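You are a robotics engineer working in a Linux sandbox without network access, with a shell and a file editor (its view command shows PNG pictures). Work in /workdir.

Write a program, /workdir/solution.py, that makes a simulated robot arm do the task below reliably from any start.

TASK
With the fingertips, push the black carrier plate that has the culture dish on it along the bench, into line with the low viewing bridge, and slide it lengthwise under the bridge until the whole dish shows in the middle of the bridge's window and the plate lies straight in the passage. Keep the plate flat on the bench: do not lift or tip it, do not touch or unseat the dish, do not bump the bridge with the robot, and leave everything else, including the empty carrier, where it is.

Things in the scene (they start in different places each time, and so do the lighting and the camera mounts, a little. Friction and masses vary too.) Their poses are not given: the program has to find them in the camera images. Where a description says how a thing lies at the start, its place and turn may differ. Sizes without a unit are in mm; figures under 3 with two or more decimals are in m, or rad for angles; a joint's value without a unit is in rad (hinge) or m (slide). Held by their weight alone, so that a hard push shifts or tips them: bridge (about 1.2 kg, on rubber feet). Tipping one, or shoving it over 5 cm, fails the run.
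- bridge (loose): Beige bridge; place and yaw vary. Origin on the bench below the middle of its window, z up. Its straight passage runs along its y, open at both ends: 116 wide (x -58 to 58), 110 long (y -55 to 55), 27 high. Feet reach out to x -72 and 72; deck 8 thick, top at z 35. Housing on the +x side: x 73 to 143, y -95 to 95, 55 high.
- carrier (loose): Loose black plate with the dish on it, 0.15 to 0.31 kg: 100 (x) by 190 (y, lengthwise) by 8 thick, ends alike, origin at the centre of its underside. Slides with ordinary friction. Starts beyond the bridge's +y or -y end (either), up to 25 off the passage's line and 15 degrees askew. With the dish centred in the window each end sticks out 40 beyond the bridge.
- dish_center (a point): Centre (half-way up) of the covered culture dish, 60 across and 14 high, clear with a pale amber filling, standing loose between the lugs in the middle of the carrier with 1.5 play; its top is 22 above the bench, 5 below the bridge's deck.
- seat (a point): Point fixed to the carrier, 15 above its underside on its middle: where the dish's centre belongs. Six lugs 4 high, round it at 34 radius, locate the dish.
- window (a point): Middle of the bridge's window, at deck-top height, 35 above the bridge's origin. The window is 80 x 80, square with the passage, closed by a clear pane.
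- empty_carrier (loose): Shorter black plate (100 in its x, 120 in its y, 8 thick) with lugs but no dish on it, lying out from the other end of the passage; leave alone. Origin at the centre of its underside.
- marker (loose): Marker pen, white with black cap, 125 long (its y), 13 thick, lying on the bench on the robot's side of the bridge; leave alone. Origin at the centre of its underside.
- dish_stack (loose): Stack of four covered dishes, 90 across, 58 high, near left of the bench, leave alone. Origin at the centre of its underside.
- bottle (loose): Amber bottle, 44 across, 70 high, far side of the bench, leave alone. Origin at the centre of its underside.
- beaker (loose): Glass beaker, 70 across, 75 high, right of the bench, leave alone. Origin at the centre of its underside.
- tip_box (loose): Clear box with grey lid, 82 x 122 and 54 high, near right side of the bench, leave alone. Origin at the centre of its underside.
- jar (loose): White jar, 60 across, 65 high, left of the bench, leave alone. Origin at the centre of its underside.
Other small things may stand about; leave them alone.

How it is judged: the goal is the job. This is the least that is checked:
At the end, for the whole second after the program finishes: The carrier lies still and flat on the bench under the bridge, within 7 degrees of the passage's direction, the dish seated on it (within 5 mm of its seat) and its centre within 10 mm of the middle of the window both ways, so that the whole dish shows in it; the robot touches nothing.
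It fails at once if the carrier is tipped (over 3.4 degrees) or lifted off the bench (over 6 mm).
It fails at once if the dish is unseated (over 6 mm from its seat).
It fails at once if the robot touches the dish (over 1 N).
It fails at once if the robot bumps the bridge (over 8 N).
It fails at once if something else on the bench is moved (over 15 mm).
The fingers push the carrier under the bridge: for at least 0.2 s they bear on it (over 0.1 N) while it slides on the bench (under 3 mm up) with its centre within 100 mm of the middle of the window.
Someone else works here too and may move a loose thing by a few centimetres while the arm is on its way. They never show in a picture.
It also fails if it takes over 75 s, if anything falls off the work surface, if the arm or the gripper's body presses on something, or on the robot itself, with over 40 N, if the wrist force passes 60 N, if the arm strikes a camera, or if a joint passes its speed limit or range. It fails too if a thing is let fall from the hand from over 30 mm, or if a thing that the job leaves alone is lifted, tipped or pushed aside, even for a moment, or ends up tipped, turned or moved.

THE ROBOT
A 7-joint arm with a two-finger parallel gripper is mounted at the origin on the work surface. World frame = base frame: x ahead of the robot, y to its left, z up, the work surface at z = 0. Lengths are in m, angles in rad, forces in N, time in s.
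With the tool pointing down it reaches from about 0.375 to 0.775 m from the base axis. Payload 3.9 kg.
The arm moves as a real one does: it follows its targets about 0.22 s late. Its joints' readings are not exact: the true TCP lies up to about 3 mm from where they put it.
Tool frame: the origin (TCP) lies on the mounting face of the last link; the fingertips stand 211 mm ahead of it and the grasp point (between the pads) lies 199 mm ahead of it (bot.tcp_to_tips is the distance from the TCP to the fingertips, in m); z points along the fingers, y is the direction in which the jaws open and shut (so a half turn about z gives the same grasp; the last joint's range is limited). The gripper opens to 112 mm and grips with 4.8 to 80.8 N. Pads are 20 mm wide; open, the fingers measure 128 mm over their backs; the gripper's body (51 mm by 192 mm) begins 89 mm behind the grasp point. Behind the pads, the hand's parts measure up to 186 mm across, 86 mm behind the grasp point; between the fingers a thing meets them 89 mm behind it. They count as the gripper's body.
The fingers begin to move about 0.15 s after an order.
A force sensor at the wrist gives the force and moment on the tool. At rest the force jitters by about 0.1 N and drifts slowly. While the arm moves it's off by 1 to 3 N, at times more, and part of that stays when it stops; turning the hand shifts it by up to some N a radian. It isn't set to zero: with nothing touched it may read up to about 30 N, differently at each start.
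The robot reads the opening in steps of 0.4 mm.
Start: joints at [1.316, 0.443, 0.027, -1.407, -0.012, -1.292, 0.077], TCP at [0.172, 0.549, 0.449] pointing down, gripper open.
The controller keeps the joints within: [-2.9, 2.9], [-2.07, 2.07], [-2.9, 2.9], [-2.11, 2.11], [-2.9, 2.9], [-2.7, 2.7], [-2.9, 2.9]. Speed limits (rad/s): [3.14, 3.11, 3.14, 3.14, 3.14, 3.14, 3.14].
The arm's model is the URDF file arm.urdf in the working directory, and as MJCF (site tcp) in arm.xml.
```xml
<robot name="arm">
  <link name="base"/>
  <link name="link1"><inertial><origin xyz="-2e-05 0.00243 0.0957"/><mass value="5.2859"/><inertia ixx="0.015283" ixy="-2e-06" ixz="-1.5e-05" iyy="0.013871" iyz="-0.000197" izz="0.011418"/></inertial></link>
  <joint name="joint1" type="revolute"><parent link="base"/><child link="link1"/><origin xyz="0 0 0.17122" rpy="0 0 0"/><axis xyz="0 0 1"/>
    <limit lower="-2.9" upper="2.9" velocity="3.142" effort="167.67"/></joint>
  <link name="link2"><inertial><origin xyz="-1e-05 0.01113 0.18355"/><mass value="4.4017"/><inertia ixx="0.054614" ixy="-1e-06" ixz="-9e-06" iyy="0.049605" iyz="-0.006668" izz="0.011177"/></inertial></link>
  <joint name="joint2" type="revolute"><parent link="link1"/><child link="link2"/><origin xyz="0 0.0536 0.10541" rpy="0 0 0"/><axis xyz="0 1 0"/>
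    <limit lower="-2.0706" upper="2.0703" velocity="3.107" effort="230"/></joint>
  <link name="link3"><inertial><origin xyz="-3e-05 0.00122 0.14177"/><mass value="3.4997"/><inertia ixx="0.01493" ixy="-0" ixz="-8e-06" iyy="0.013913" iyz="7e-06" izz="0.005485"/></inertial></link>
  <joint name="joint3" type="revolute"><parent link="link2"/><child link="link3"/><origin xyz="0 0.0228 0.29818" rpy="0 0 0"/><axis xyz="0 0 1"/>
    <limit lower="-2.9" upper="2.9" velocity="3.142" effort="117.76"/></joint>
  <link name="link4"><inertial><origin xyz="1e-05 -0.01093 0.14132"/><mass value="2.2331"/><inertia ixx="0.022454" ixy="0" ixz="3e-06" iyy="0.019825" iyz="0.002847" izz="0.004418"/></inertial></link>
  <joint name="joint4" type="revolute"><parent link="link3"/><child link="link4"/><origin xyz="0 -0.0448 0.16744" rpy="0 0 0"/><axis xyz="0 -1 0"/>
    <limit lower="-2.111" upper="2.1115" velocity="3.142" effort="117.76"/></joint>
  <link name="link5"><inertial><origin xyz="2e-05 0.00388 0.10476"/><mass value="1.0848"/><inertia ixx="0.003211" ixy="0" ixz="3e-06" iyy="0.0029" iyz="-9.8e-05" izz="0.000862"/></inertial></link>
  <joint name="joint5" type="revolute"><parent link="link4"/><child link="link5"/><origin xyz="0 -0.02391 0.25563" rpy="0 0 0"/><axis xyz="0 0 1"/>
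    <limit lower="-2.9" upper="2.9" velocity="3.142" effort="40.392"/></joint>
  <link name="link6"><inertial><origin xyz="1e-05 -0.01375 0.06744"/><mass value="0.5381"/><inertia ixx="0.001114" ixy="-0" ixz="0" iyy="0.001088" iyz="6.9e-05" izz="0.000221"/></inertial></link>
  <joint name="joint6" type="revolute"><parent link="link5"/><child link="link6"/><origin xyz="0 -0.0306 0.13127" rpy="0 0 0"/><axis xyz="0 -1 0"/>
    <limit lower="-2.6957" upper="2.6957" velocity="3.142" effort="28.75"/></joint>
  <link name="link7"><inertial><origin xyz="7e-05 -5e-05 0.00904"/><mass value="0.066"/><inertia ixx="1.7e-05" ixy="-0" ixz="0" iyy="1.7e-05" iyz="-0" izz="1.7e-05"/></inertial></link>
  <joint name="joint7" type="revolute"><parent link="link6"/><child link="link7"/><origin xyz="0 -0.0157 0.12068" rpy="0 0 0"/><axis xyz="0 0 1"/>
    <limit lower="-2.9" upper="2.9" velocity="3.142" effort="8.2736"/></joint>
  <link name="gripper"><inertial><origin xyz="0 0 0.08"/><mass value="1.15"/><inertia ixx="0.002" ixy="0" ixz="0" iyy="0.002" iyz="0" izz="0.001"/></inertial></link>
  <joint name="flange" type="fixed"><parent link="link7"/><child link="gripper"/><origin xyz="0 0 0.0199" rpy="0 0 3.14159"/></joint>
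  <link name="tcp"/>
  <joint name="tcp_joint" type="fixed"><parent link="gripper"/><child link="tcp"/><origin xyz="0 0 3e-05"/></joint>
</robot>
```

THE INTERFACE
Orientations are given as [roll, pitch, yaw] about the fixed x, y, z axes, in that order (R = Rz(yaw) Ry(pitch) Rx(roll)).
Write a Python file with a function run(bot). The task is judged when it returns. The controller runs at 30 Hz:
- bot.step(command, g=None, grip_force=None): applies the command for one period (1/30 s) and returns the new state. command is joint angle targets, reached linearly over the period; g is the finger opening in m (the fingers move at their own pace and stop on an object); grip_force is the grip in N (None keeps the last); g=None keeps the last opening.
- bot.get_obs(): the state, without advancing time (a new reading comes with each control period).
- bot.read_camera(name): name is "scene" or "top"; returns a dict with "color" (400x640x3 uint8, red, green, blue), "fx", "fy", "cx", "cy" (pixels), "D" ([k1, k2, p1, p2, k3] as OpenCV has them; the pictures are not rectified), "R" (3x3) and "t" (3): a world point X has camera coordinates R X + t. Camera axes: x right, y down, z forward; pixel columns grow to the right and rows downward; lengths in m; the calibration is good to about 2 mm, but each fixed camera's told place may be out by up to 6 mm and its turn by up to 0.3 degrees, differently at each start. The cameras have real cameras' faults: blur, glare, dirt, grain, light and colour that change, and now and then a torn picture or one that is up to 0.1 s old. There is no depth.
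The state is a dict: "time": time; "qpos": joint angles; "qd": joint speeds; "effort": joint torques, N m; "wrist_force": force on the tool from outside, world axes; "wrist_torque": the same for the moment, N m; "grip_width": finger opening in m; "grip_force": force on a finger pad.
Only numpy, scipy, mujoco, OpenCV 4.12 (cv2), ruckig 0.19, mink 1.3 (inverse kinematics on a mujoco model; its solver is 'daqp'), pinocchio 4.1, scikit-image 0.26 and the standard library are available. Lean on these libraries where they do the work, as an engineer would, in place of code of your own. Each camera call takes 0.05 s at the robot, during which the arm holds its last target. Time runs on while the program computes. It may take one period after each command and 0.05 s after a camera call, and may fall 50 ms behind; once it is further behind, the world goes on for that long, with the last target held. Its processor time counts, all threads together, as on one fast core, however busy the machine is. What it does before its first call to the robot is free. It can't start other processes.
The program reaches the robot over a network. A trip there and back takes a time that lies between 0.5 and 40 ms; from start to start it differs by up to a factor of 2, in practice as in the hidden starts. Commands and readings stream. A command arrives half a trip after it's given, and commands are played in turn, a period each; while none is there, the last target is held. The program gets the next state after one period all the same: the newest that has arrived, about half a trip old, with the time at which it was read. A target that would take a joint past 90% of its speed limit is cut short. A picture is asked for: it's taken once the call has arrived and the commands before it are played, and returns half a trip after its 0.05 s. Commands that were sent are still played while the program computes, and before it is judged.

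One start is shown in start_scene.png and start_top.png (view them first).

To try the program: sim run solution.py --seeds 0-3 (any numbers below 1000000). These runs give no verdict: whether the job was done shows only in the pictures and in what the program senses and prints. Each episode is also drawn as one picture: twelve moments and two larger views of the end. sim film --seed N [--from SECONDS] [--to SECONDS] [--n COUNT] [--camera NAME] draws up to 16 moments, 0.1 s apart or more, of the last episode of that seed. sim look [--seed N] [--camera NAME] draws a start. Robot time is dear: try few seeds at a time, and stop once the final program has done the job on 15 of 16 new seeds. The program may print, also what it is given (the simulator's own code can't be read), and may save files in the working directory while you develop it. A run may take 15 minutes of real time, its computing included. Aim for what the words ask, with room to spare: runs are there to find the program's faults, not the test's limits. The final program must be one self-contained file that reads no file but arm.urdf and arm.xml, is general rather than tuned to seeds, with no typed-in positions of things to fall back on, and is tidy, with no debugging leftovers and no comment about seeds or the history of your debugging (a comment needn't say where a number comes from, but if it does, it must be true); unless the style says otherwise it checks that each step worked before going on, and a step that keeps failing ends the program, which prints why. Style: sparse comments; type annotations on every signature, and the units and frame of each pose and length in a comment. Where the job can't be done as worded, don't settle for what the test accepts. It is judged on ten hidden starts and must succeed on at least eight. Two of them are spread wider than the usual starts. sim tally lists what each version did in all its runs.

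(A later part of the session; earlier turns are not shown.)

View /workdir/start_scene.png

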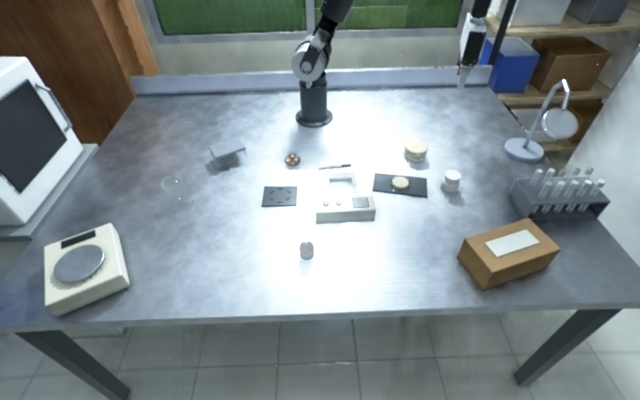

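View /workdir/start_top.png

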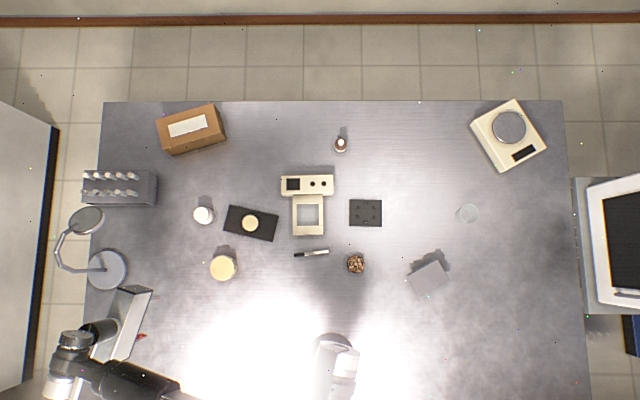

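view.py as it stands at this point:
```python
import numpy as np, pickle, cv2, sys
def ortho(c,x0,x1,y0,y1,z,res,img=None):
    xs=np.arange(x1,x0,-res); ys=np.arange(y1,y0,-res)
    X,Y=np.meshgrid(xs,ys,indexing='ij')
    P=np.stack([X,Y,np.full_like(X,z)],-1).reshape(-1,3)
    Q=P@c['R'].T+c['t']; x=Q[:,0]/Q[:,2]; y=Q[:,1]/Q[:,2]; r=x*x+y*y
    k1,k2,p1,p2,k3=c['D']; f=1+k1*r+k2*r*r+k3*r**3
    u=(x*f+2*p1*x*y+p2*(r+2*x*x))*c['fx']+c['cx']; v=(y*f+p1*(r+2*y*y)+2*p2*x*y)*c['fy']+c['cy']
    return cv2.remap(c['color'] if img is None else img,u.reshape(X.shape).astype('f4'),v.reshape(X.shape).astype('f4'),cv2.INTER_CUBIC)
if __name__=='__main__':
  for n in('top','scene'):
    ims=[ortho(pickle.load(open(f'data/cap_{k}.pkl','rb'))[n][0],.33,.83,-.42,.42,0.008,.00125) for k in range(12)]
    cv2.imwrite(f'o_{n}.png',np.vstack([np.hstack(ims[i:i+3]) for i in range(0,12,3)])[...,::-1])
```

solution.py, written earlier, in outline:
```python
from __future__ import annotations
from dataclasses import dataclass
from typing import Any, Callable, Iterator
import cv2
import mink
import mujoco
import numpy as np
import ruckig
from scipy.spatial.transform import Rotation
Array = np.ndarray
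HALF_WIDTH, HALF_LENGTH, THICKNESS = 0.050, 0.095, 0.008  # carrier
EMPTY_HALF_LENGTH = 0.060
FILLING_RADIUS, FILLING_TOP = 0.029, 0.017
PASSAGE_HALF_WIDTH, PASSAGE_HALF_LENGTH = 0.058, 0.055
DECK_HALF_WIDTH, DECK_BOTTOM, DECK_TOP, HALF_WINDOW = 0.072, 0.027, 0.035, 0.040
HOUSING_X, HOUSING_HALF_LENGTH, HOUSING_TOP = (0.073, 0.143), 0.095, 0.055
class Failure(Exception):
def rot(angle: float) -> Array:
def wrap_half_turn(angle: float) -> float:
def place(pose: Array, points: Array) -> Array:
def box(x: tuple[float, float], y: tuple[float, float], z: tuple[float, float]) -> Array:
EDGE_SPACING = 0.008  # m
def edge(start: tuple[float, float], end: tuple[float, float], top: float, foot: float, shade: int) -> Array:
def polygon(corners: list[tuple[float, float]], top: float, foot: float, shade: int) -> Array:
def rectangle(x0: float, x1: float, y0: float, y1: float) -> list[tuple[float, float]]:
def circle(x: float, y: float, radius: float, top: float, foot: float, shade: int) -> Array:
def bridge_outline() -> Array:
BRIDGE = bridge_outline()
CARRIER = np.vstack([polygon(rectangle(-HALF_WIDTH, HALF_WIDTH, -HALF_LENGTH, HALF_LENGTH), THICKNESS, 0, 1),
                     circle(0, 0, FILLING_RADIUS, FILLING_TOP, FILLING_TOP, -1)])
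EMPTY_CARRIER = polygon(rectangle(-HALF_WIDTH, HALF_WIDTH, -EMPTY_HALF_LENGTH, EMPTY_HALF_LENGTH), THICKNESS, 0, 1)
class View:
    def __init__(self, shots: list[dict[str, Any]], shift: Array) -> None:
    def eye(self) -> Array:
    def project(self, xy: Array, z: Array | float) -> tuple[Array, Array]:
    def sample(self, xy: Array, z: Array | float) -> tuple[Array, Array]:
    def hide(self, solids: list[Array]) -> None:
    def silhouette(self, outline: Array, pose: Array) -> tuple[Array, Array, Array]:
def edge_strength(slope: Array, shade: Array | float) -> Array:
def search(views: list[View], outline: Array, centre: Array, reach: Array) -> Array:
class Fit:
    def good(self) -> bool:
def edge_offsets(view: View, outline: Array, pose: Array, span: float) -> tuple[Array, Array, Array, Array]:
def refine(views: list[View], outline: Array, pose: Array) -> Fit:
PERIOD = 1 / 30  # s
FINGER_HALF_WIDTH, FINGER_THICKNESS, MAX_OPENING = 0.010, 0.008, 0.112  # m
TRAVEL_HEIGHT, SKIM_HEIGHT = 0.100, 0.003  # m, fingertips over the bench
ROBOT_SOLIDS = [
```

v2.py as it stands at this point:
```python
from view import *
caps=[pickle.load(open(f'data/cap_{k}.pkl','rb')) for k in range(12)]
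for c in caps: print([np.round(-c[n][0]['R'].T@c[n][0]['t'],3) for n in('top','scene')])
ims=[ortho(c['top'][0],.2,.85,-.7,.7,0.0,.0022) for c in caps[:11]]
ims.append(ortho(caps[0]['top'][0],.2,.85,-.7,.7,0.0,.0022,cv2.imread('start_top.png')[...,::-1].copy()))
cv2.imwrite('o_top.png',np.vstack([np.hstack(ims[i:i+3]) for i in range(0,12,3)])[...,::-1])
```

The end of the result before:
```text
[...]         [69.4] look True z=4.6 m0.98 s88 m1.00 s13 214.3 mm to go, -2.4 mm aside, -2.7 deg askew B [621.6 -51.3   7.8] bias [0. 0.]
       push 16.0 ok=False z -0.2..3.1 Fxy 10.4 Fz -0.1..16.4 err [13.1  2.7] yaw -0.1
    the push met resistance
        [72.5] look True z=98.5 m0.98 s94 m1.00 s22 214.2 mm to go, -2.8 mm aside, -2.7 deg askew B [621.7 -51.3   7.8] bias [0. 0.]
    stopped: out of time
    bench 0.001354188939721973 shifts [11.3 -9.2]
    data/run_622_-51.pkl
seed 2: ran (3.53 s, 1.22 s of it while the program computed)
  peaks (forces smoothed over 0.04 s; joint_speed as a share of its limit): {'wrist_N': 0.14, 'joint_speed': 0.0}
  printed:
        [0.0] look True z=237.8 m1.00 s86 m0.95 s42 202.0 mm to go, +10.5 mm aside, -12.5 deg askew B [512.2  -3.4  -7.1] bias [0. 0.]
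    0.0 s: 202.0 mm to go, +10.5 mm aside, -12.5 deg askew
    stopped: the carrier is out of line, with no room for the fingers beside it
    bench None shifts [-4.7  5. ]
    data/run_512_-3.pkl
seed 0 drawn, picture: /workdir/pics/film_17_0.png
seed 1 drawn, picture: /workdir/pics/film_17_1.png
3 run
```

```bash
cd /workdir; cat solution.py > id.py; cat >> id.py <<'E'

import pickle,os
def run(bot):
    a=Arm(bot); a.swing(np.array([.58,.2,.13,0,0])); q0=a.solver.q.copy(); L=[]
    def seg(qa,qb,v,w):
        for q in list(profile(qa,qb,np.full(7,v)))+[qb]*w:
            o=bot.step(q); L.append([o['time'],*q,*o['qpos'],*o['qd'],*o['effort']])
    d=np.array([1,-1,1,1,1,1,1])*.03; q=q0
    for k,v in((1,.04),(0,.04),(1,.1),(2,.1),(1,.1),(0,.02)):
        seg(q,q0+k*d,v,30); q=q0+k*d
    pickle.dump(np.array(L),open(f"data/id_{len([f for f in os.listdir('data') if f.startswith('id')])}.pkl",'wb'))
E
sim run id.py --seeds 1-1;sim run id.py --seeds 2-2; cat > p.py <<'E'
import numpy as np,pickle,cv2
def plot(series,t,w=1900,h=200,s=1):
    im=np.full((h,w,3),255,'u1'); 
    for k in range(-3,4): cv2.line(im,(0,int(h/2-k*h/8)),(w,int(h/2-k*h/8)),(220,220,220) if k else (150,150,150))
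    for y,c in zip(series,[(255,0,0),(0,0,255),(0,160,0),(0,0,0)]):
        cv2.polylines(im,[np.c_[(t-t[0])/(t[-1]-t[0])*w,h/2-y/s*h/8].astype('i4')],False,c,1,cv2.LINE_AA)
    return im
if __name__=='__main__':
    A=[pickle.load(open(f'data/id_{i}.pkl','rb')) for i in range(2)]; t=A[0][:,0]; rows=[]
    for j in range(7):
        e=[np.interp(a[:,0]-.2,a[:,0],a[:,1+j])-a[:,8+j] for a in A]
        rows.append(plot(e+[np.gradient(A[0][:,1+j],t)/30],t,s=.002))
    cv2.imwrite('h.png',np.vstack(rows)); print(t[-1]-t[0])
E
python3 p.py
```

View /workdir/h.png

```text
seed 1: ran (16.35 s)
  peaks (forces smoothed over 0.04 s; joint_speed as a share of its limit): {'wrist_N': 1.63, 'joint_speed': 0.25}
seed 1 drawn, picture: /workdir/pics/film_18_1.png
1 run
seed 2: ran (16.35 s)
  peaks (forces smoothed over 0.04 s; joint_speed as a share of its limit): {'wrist_N': 1.62, 'joint_speed': 0.25}
seed 2 drawn, picture: /workdir/pics/film_19_2.png
1 run
12.7
```

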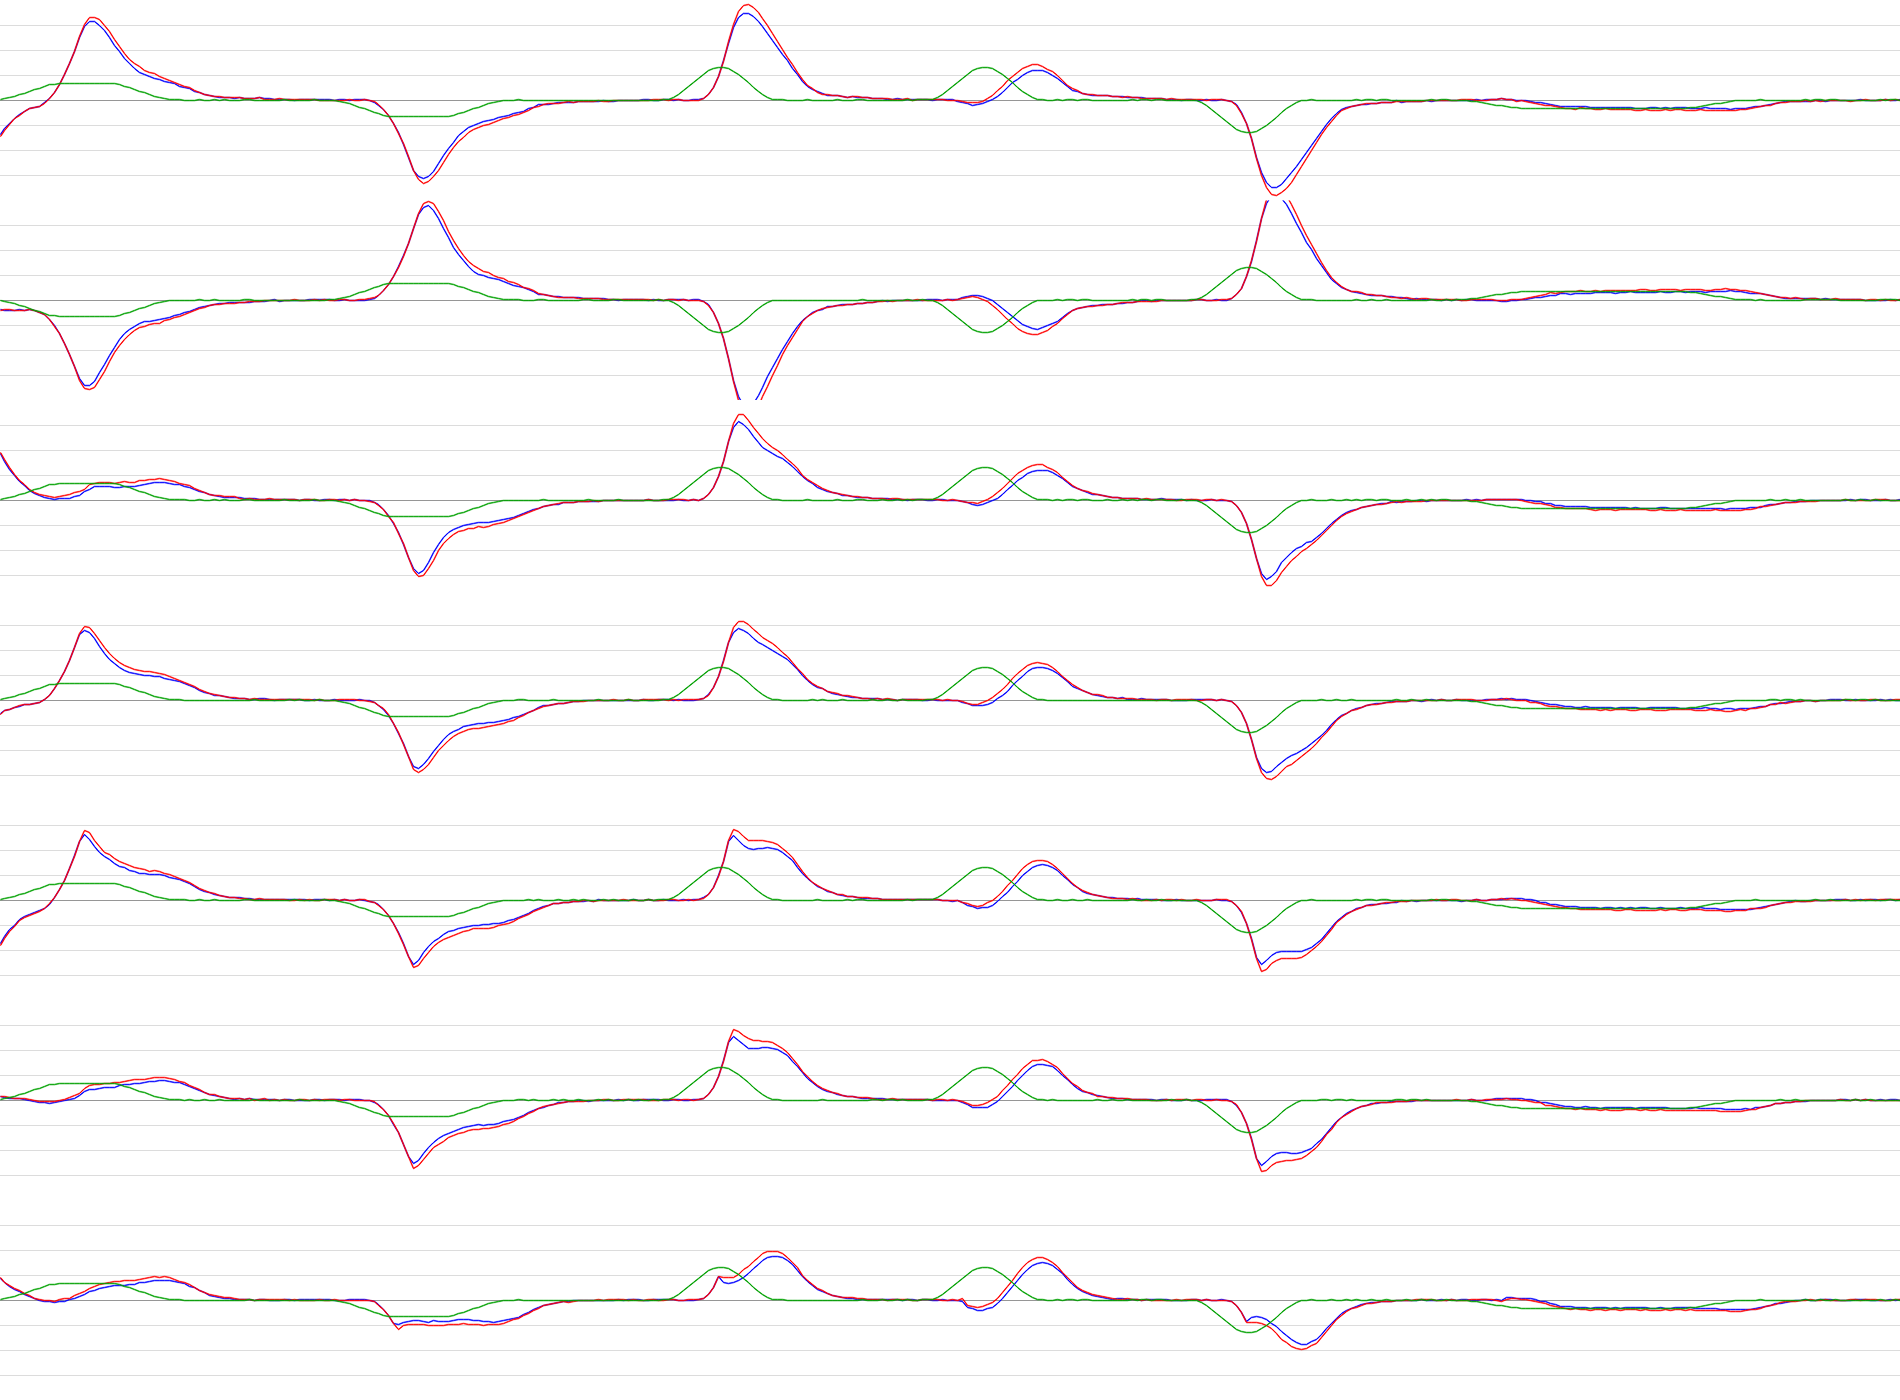

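```bash
cd /workdir; cat > fit.py <<'E'
import numpy as np,pickle
from scipy.optimize import least_squares
A=pickle.load(open('data/id_0.pkl','rb')); t=A[:,0]; dt=1/240; T=np.arange(t[0],t[-1],dt)
def sim(p,c):
    dl,lag,tau,d,b=p; r=np.interp(T-dl,t,c); f=q=r[0]; I=0; out=[]
    for x in r.tolist():
        f+=(x-f)*dt/lag; e=f-q; I+=e*dt/tau; u=e+I
        if abs(u)>d: q+=(u-np.copysign(d,u))*dt/b
        out.append(q)
    return np.interp(t,T,out)
for j in range(7):
    r=least_squares(lambda p:(sim(p,A[:,1+j])-A[:,8+j])[60:]*1e3,[.12,.1,.2,.004,.03],bounds=([0,.005,.02,0,.005],[.4,.4,2,.03,.3]),x_scale=[.1,.1,.1,.003,.03],diff_step=1e-3)
    print(j,np.round(r.x,4),np.std(r.fun).round(3))
E
python3 fit.py
```

```text
0 [0.0472 0.1917 0.1796 0.0055 0.0615] 0.157
1 [0.0576 0.1809 0.1791 0.0068 0.0521] 0.171
2 [0.0737 0.167  0.1589 0.0053 0.0339] 0.119
3 [0.075  0.1649 0.1866 0.0046 0.0302] 0.094
4 [0.0999 0.1409 0.1981 0.0041 0.005 ] 0.039
5 [0.1015 0.1395 0.2042 0.004  0.005 ] 0.037
6 [0.0824 0.1579 0.255  0.0015 0.0167] 0.045
```

```bash
cd /workdir; cat > looks.py <<'E'
from solution import *
import pickle,sys
L=pickle.load(open(sys.argv[1],'rb'))['looks']; idx=[int(a) for a in sys.argv[2:]]
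rows=[]
for i in idx:
    l=L[i]; B=l['fits'][0]; row=[]
    c=(B[:2]+l['fits'][-1][:2])/2
    for lens,sh,clear in l['v']:
        v=View([lens]*3,sh); v.clear=clear
        res=.0006; g=c+np.stack(np.mgrid[.16:-.13:-res,.28:-.28:-res],-1); u,w=v.project(g,0.008)
        im=cv2.remap(lens['color'],u,w,cv2.INTER_CUBIC); m=cv2.remap(clear,u,w,cv2.INTER_NEAREST); im[m==0]=im[m==0]*.7+[0,0,70]
        for o,p in zip((BRIDGE,CARRIER),l['fits']):
            pts,n,h=v.silhouette(o,p); pts=v.eye[:2]+(pts-v.eye[:2])*((v.eye[2]-.008)/(v.eye[2]-h))[:,None]
            for x,y in pts: cv2.circle(im,(int((c[1]+.28-y)/res),int((c[0]+.16-x)/res)),2,(255,0,0),-1)
        cv2.putText(im,f"{l['t']:.1f} {l['ok']}",(5,25),0,.8,(255,255,0),2); row.append(im)
    rows.append(np.hstack(row))
cv2.imwrite('h.png',np.vstack(rows)[...,::-1])
E
python3 looks.py data/run_500_17.pkl 5 8 21 -1
```

View /workdir/h.png

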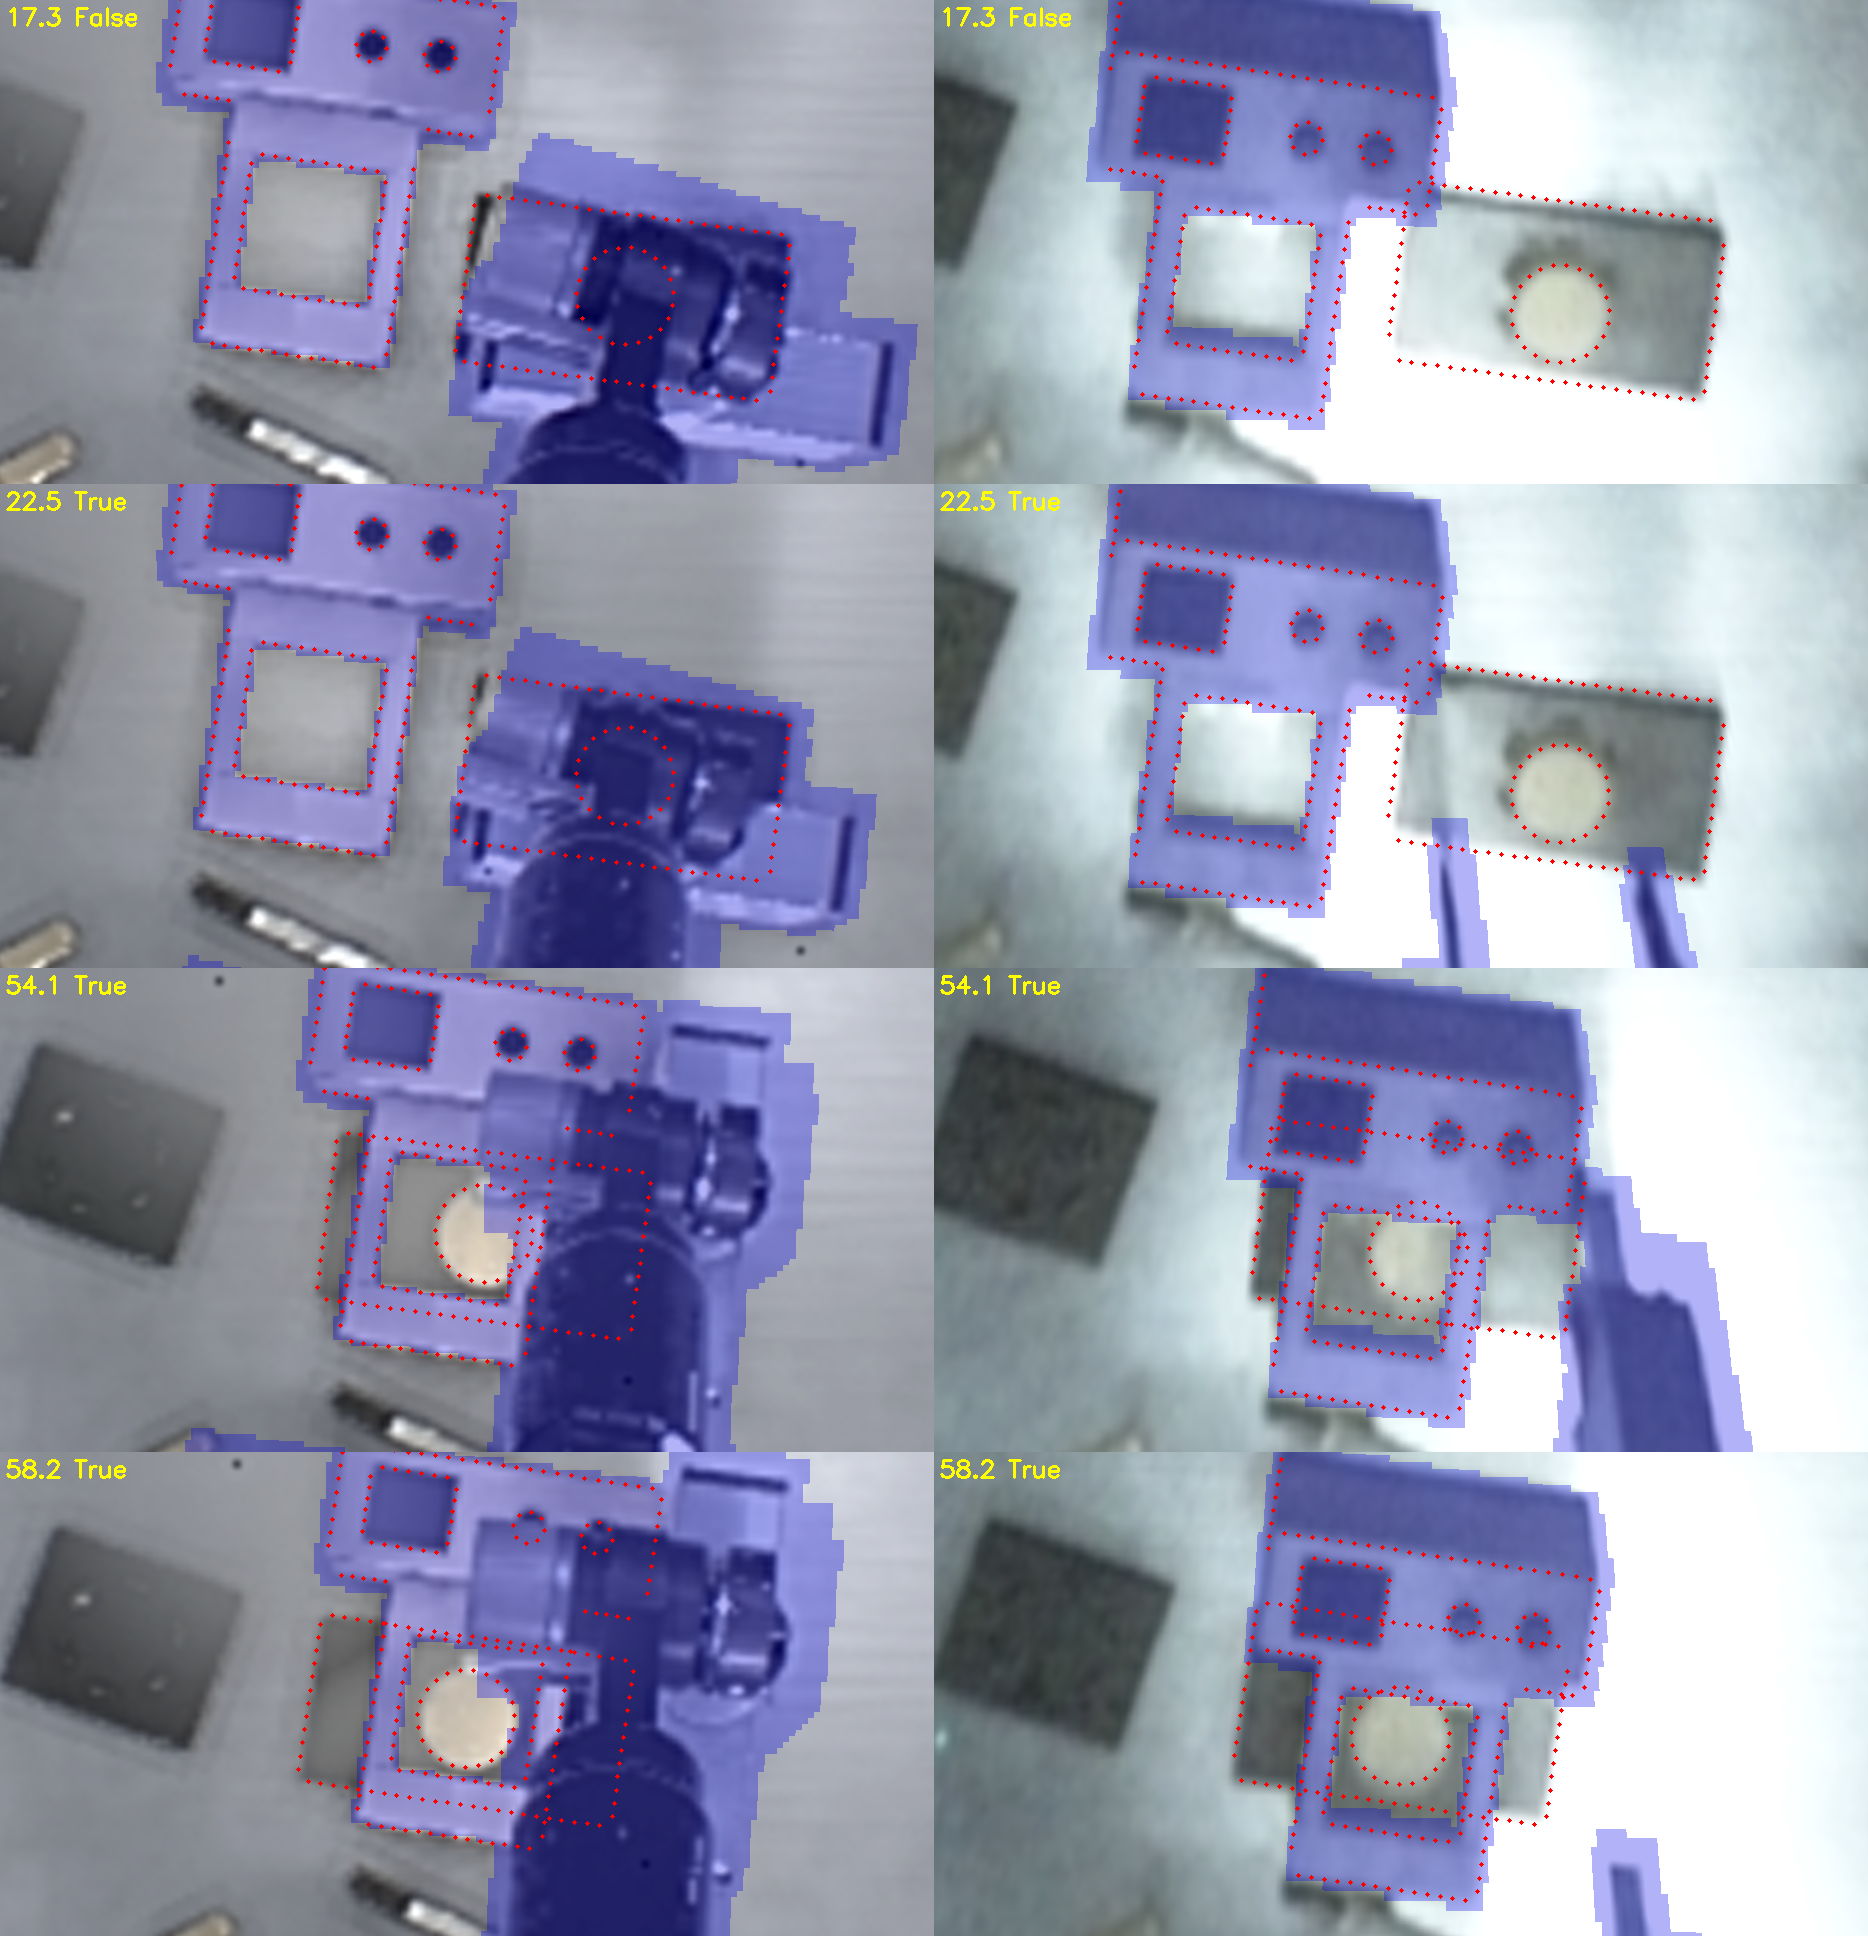

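```bash
cd /workdir; cat > t3.py <<'E'
from solution import *
import pickle
R=[]
P=CARRIER[CARRIER[:,6]>0]
for k in range(12):
    c=pickle.load(open(f'data/cap_{k}.pkl','rb'))
    for ci,n in enumerate(CAMERAS):
        v=View(c[n][:3],np.zeros(2))
        for o in (CARRIER,):
            f=refine([v],o,search([v],o,np.array([.56,0,0]),np.array([.25,.45,.8])))
            d,w,_,p=edge_offsets(v,P,f.pose,.006); pts,nn,h=v.silhouette(P,f.pose)
            out=v.sample((pts+nn*.007)[:,None],h[:,None])[0][:,0,0]; ins=v.sample((pts-nn*.007)[:,None],h[:,None])[0][:,0,0]
            R+=[(ci,a,b,c_,e) for a,b,c_,e in zip(d*1e3,w,out,ins)]
R=np.array(R)
for ci in(0,1):
  for lo,hi in((0,100),(100,150),(150,200),(200,230),(230,245),(245,252),(252,256)):
    m=(R[:,0]==ci)&(R[:,3]>=lo)&(R[:,3]<hi)&(R[:,2]>.3)
    if m.sum(): print(ci,lo,hi,m.sum(),R[m,1].mean().round(2),R[m,1].std().round(2))
for lo,hi in((0,100),(100,140),(140,180),(180,210),(210,256)):
    m=(R[:,3]>=250)&(R[:,4]>=lo)&(R[:,4]<hi)&(R[:,2]>.3)
    if m.sum(): print('sat',lo,hi,m.sum(),R[m,1].mean().round(2),R[m,1].std().round(2))
E
python3 t3.py; for s in $(seq 100 135); do sim look --seed $s --camera top >/dev/null; done; ls pics | head -50; sim look --seed 100 --camera top
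```

```text
0 100 150 424 -0.19 0.88
0 150 200 281 -0.09 0.61
0 200 230 111 0.15 0.81
0 230 245 45 0.03 0.57
0 245 252 3 0.0 0.41
1 0 100 123 -0.64 1.11
1 100 150 118 -1.08 0.93
1 150 200 201 -1.07 0.97
1 200 230 122 -1.01 1.06
1 230 245 89 -1.06 1.01
1 245 252 51 -1.41 1.07
1 252 256 159 -2.25 1.23
sat 0 100 15 -1.33 0.72
sat 100 140 60 -1.73 1.03
sat 140 180 59 -2.28 1.19
sat 180 210 11 -2.82 1.17
sat 210 256 31 -2.9 1.41
film_14_0.png
film_17_0.png
film_17_1.png
film_18_1.png
film_19_2.png
look_1.png
look_10.png
look_11.png
look_12.png
look_13.png
look_14.png
look_15.png
look_16.png
look_17.png
look_18.png
look_19.png
look_2.png
look_20.png
look_21.png
look_22.png
look_23.png
look_24.png
look_25.png
look_26.png
look_27.png
look_28.png
look_29.png
look_3.png
look_30.png
look_31.png
look_32.png
look_33.png
look_34.png
look_35.png
look_36.png
look_4.png
look_5.png
look_6.png
look_7.png
look_8.png
look_9.png
picture: /workdir/pics/look_37.png
```

```bash
cd /workdir; cat > v4.py <<'E'
from view import *
c=pickle.load(open('data/cap_0.pkl','rb'))['top'][0]
print(cv2.imread('pics/look_1.png').shape)
ims=[ortho(c,.22,.85,-.58,.58,0.0,.003,cv2.resize(cv2.imread(f'pics/look_{i}.png'),(640,400))) for i in range(1,36)]
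cv2.imwrite('o_top.png',np.vstack([np.hstack(ims[i:i+5]) for i in range(0,35,5)]))
E
python3 v4.py
```

View /workdir/o_top.png

```text
(400, 640, 3)
```

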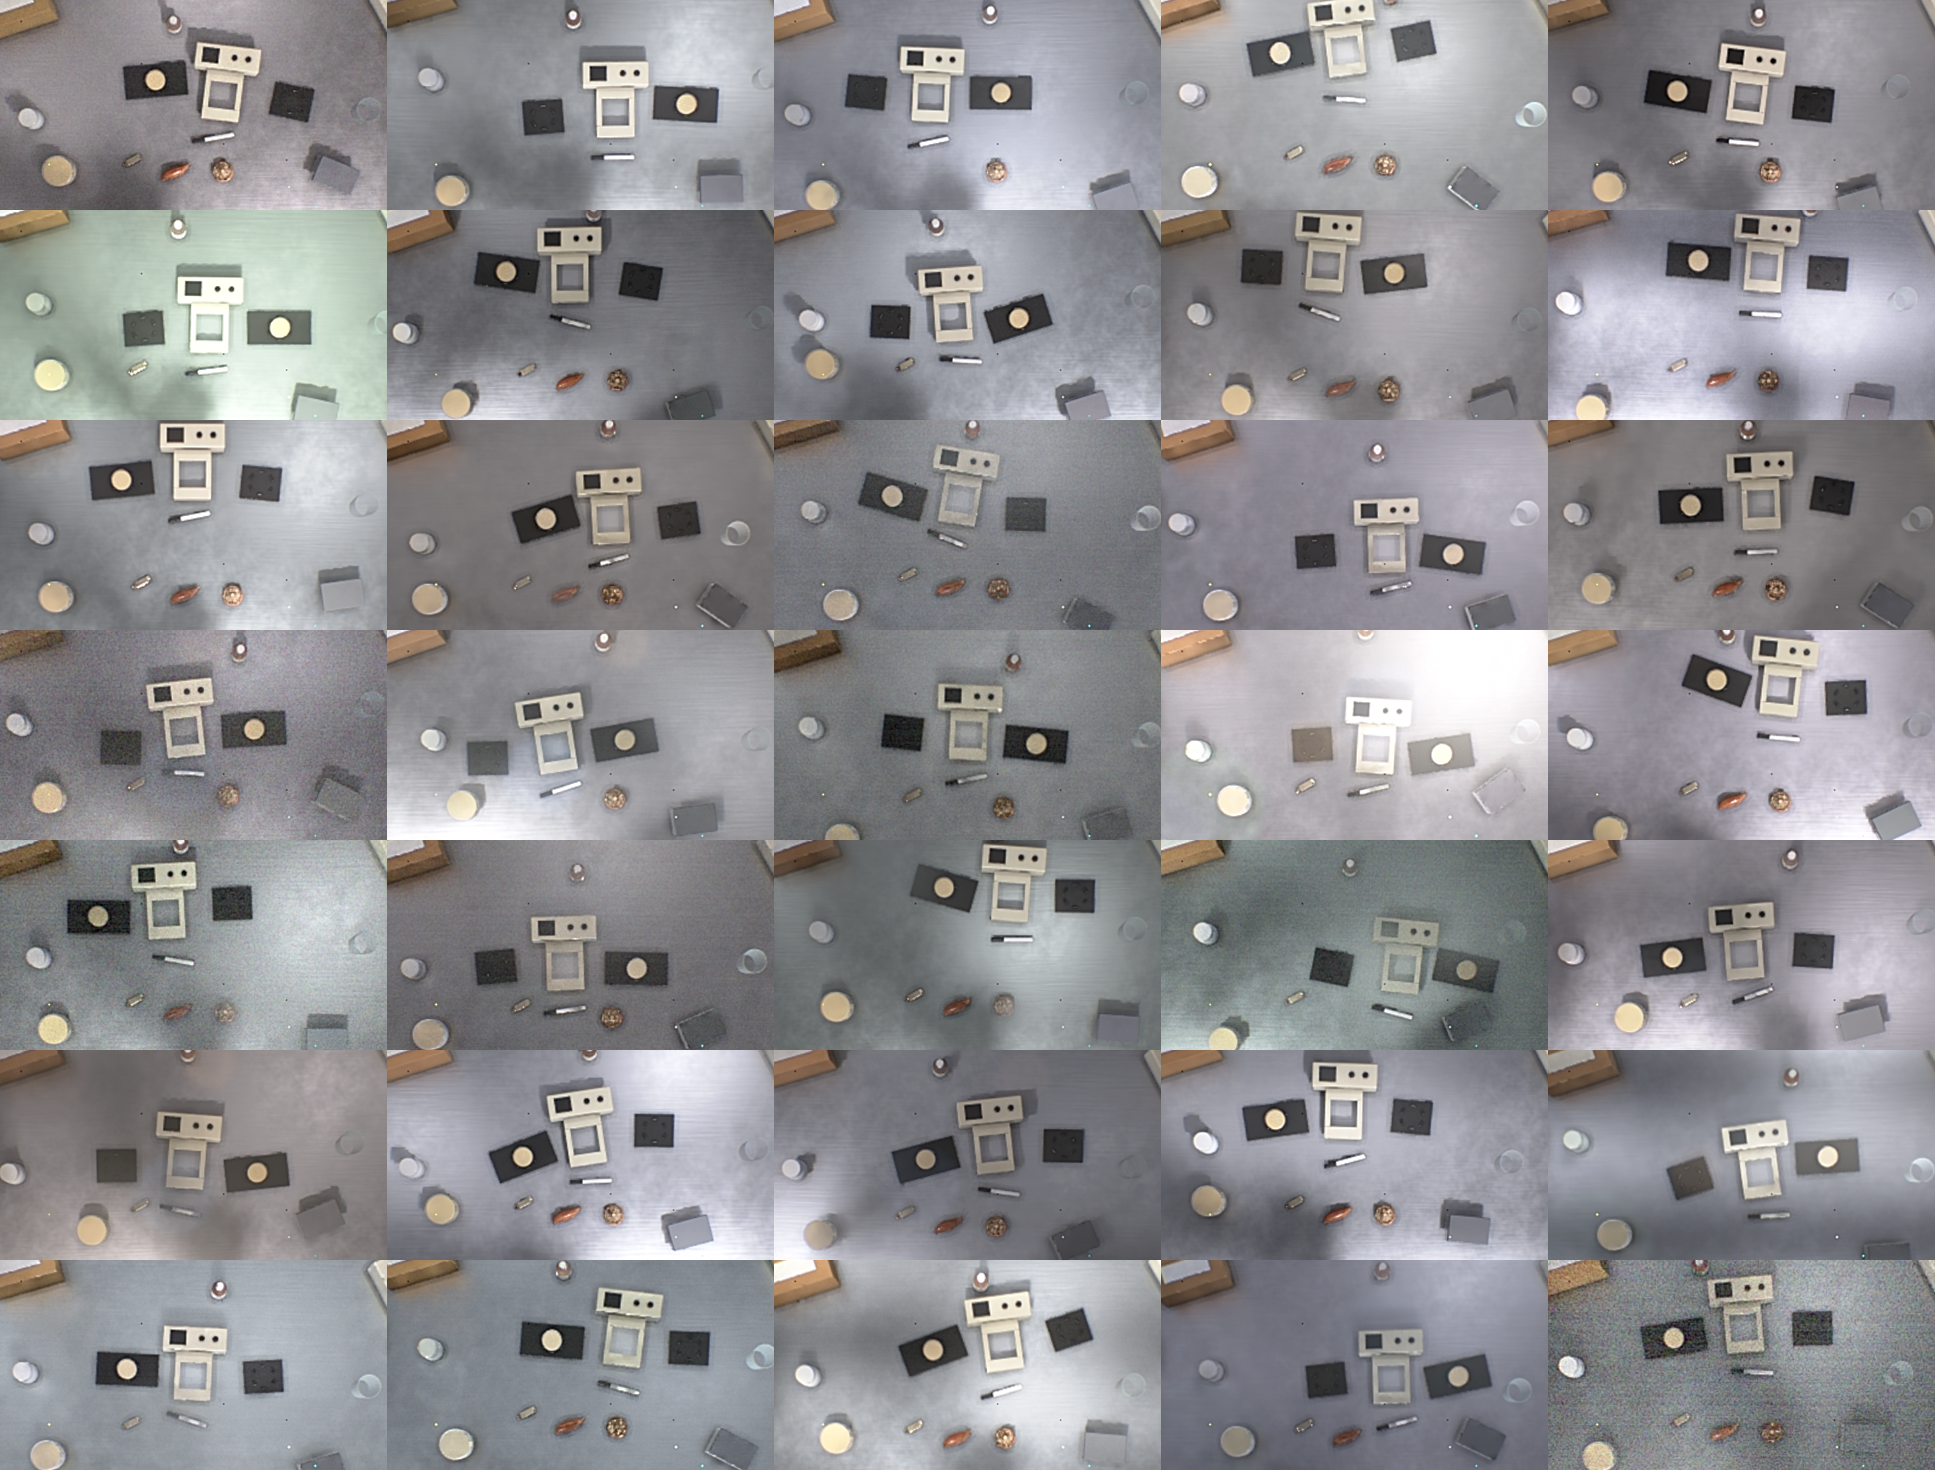

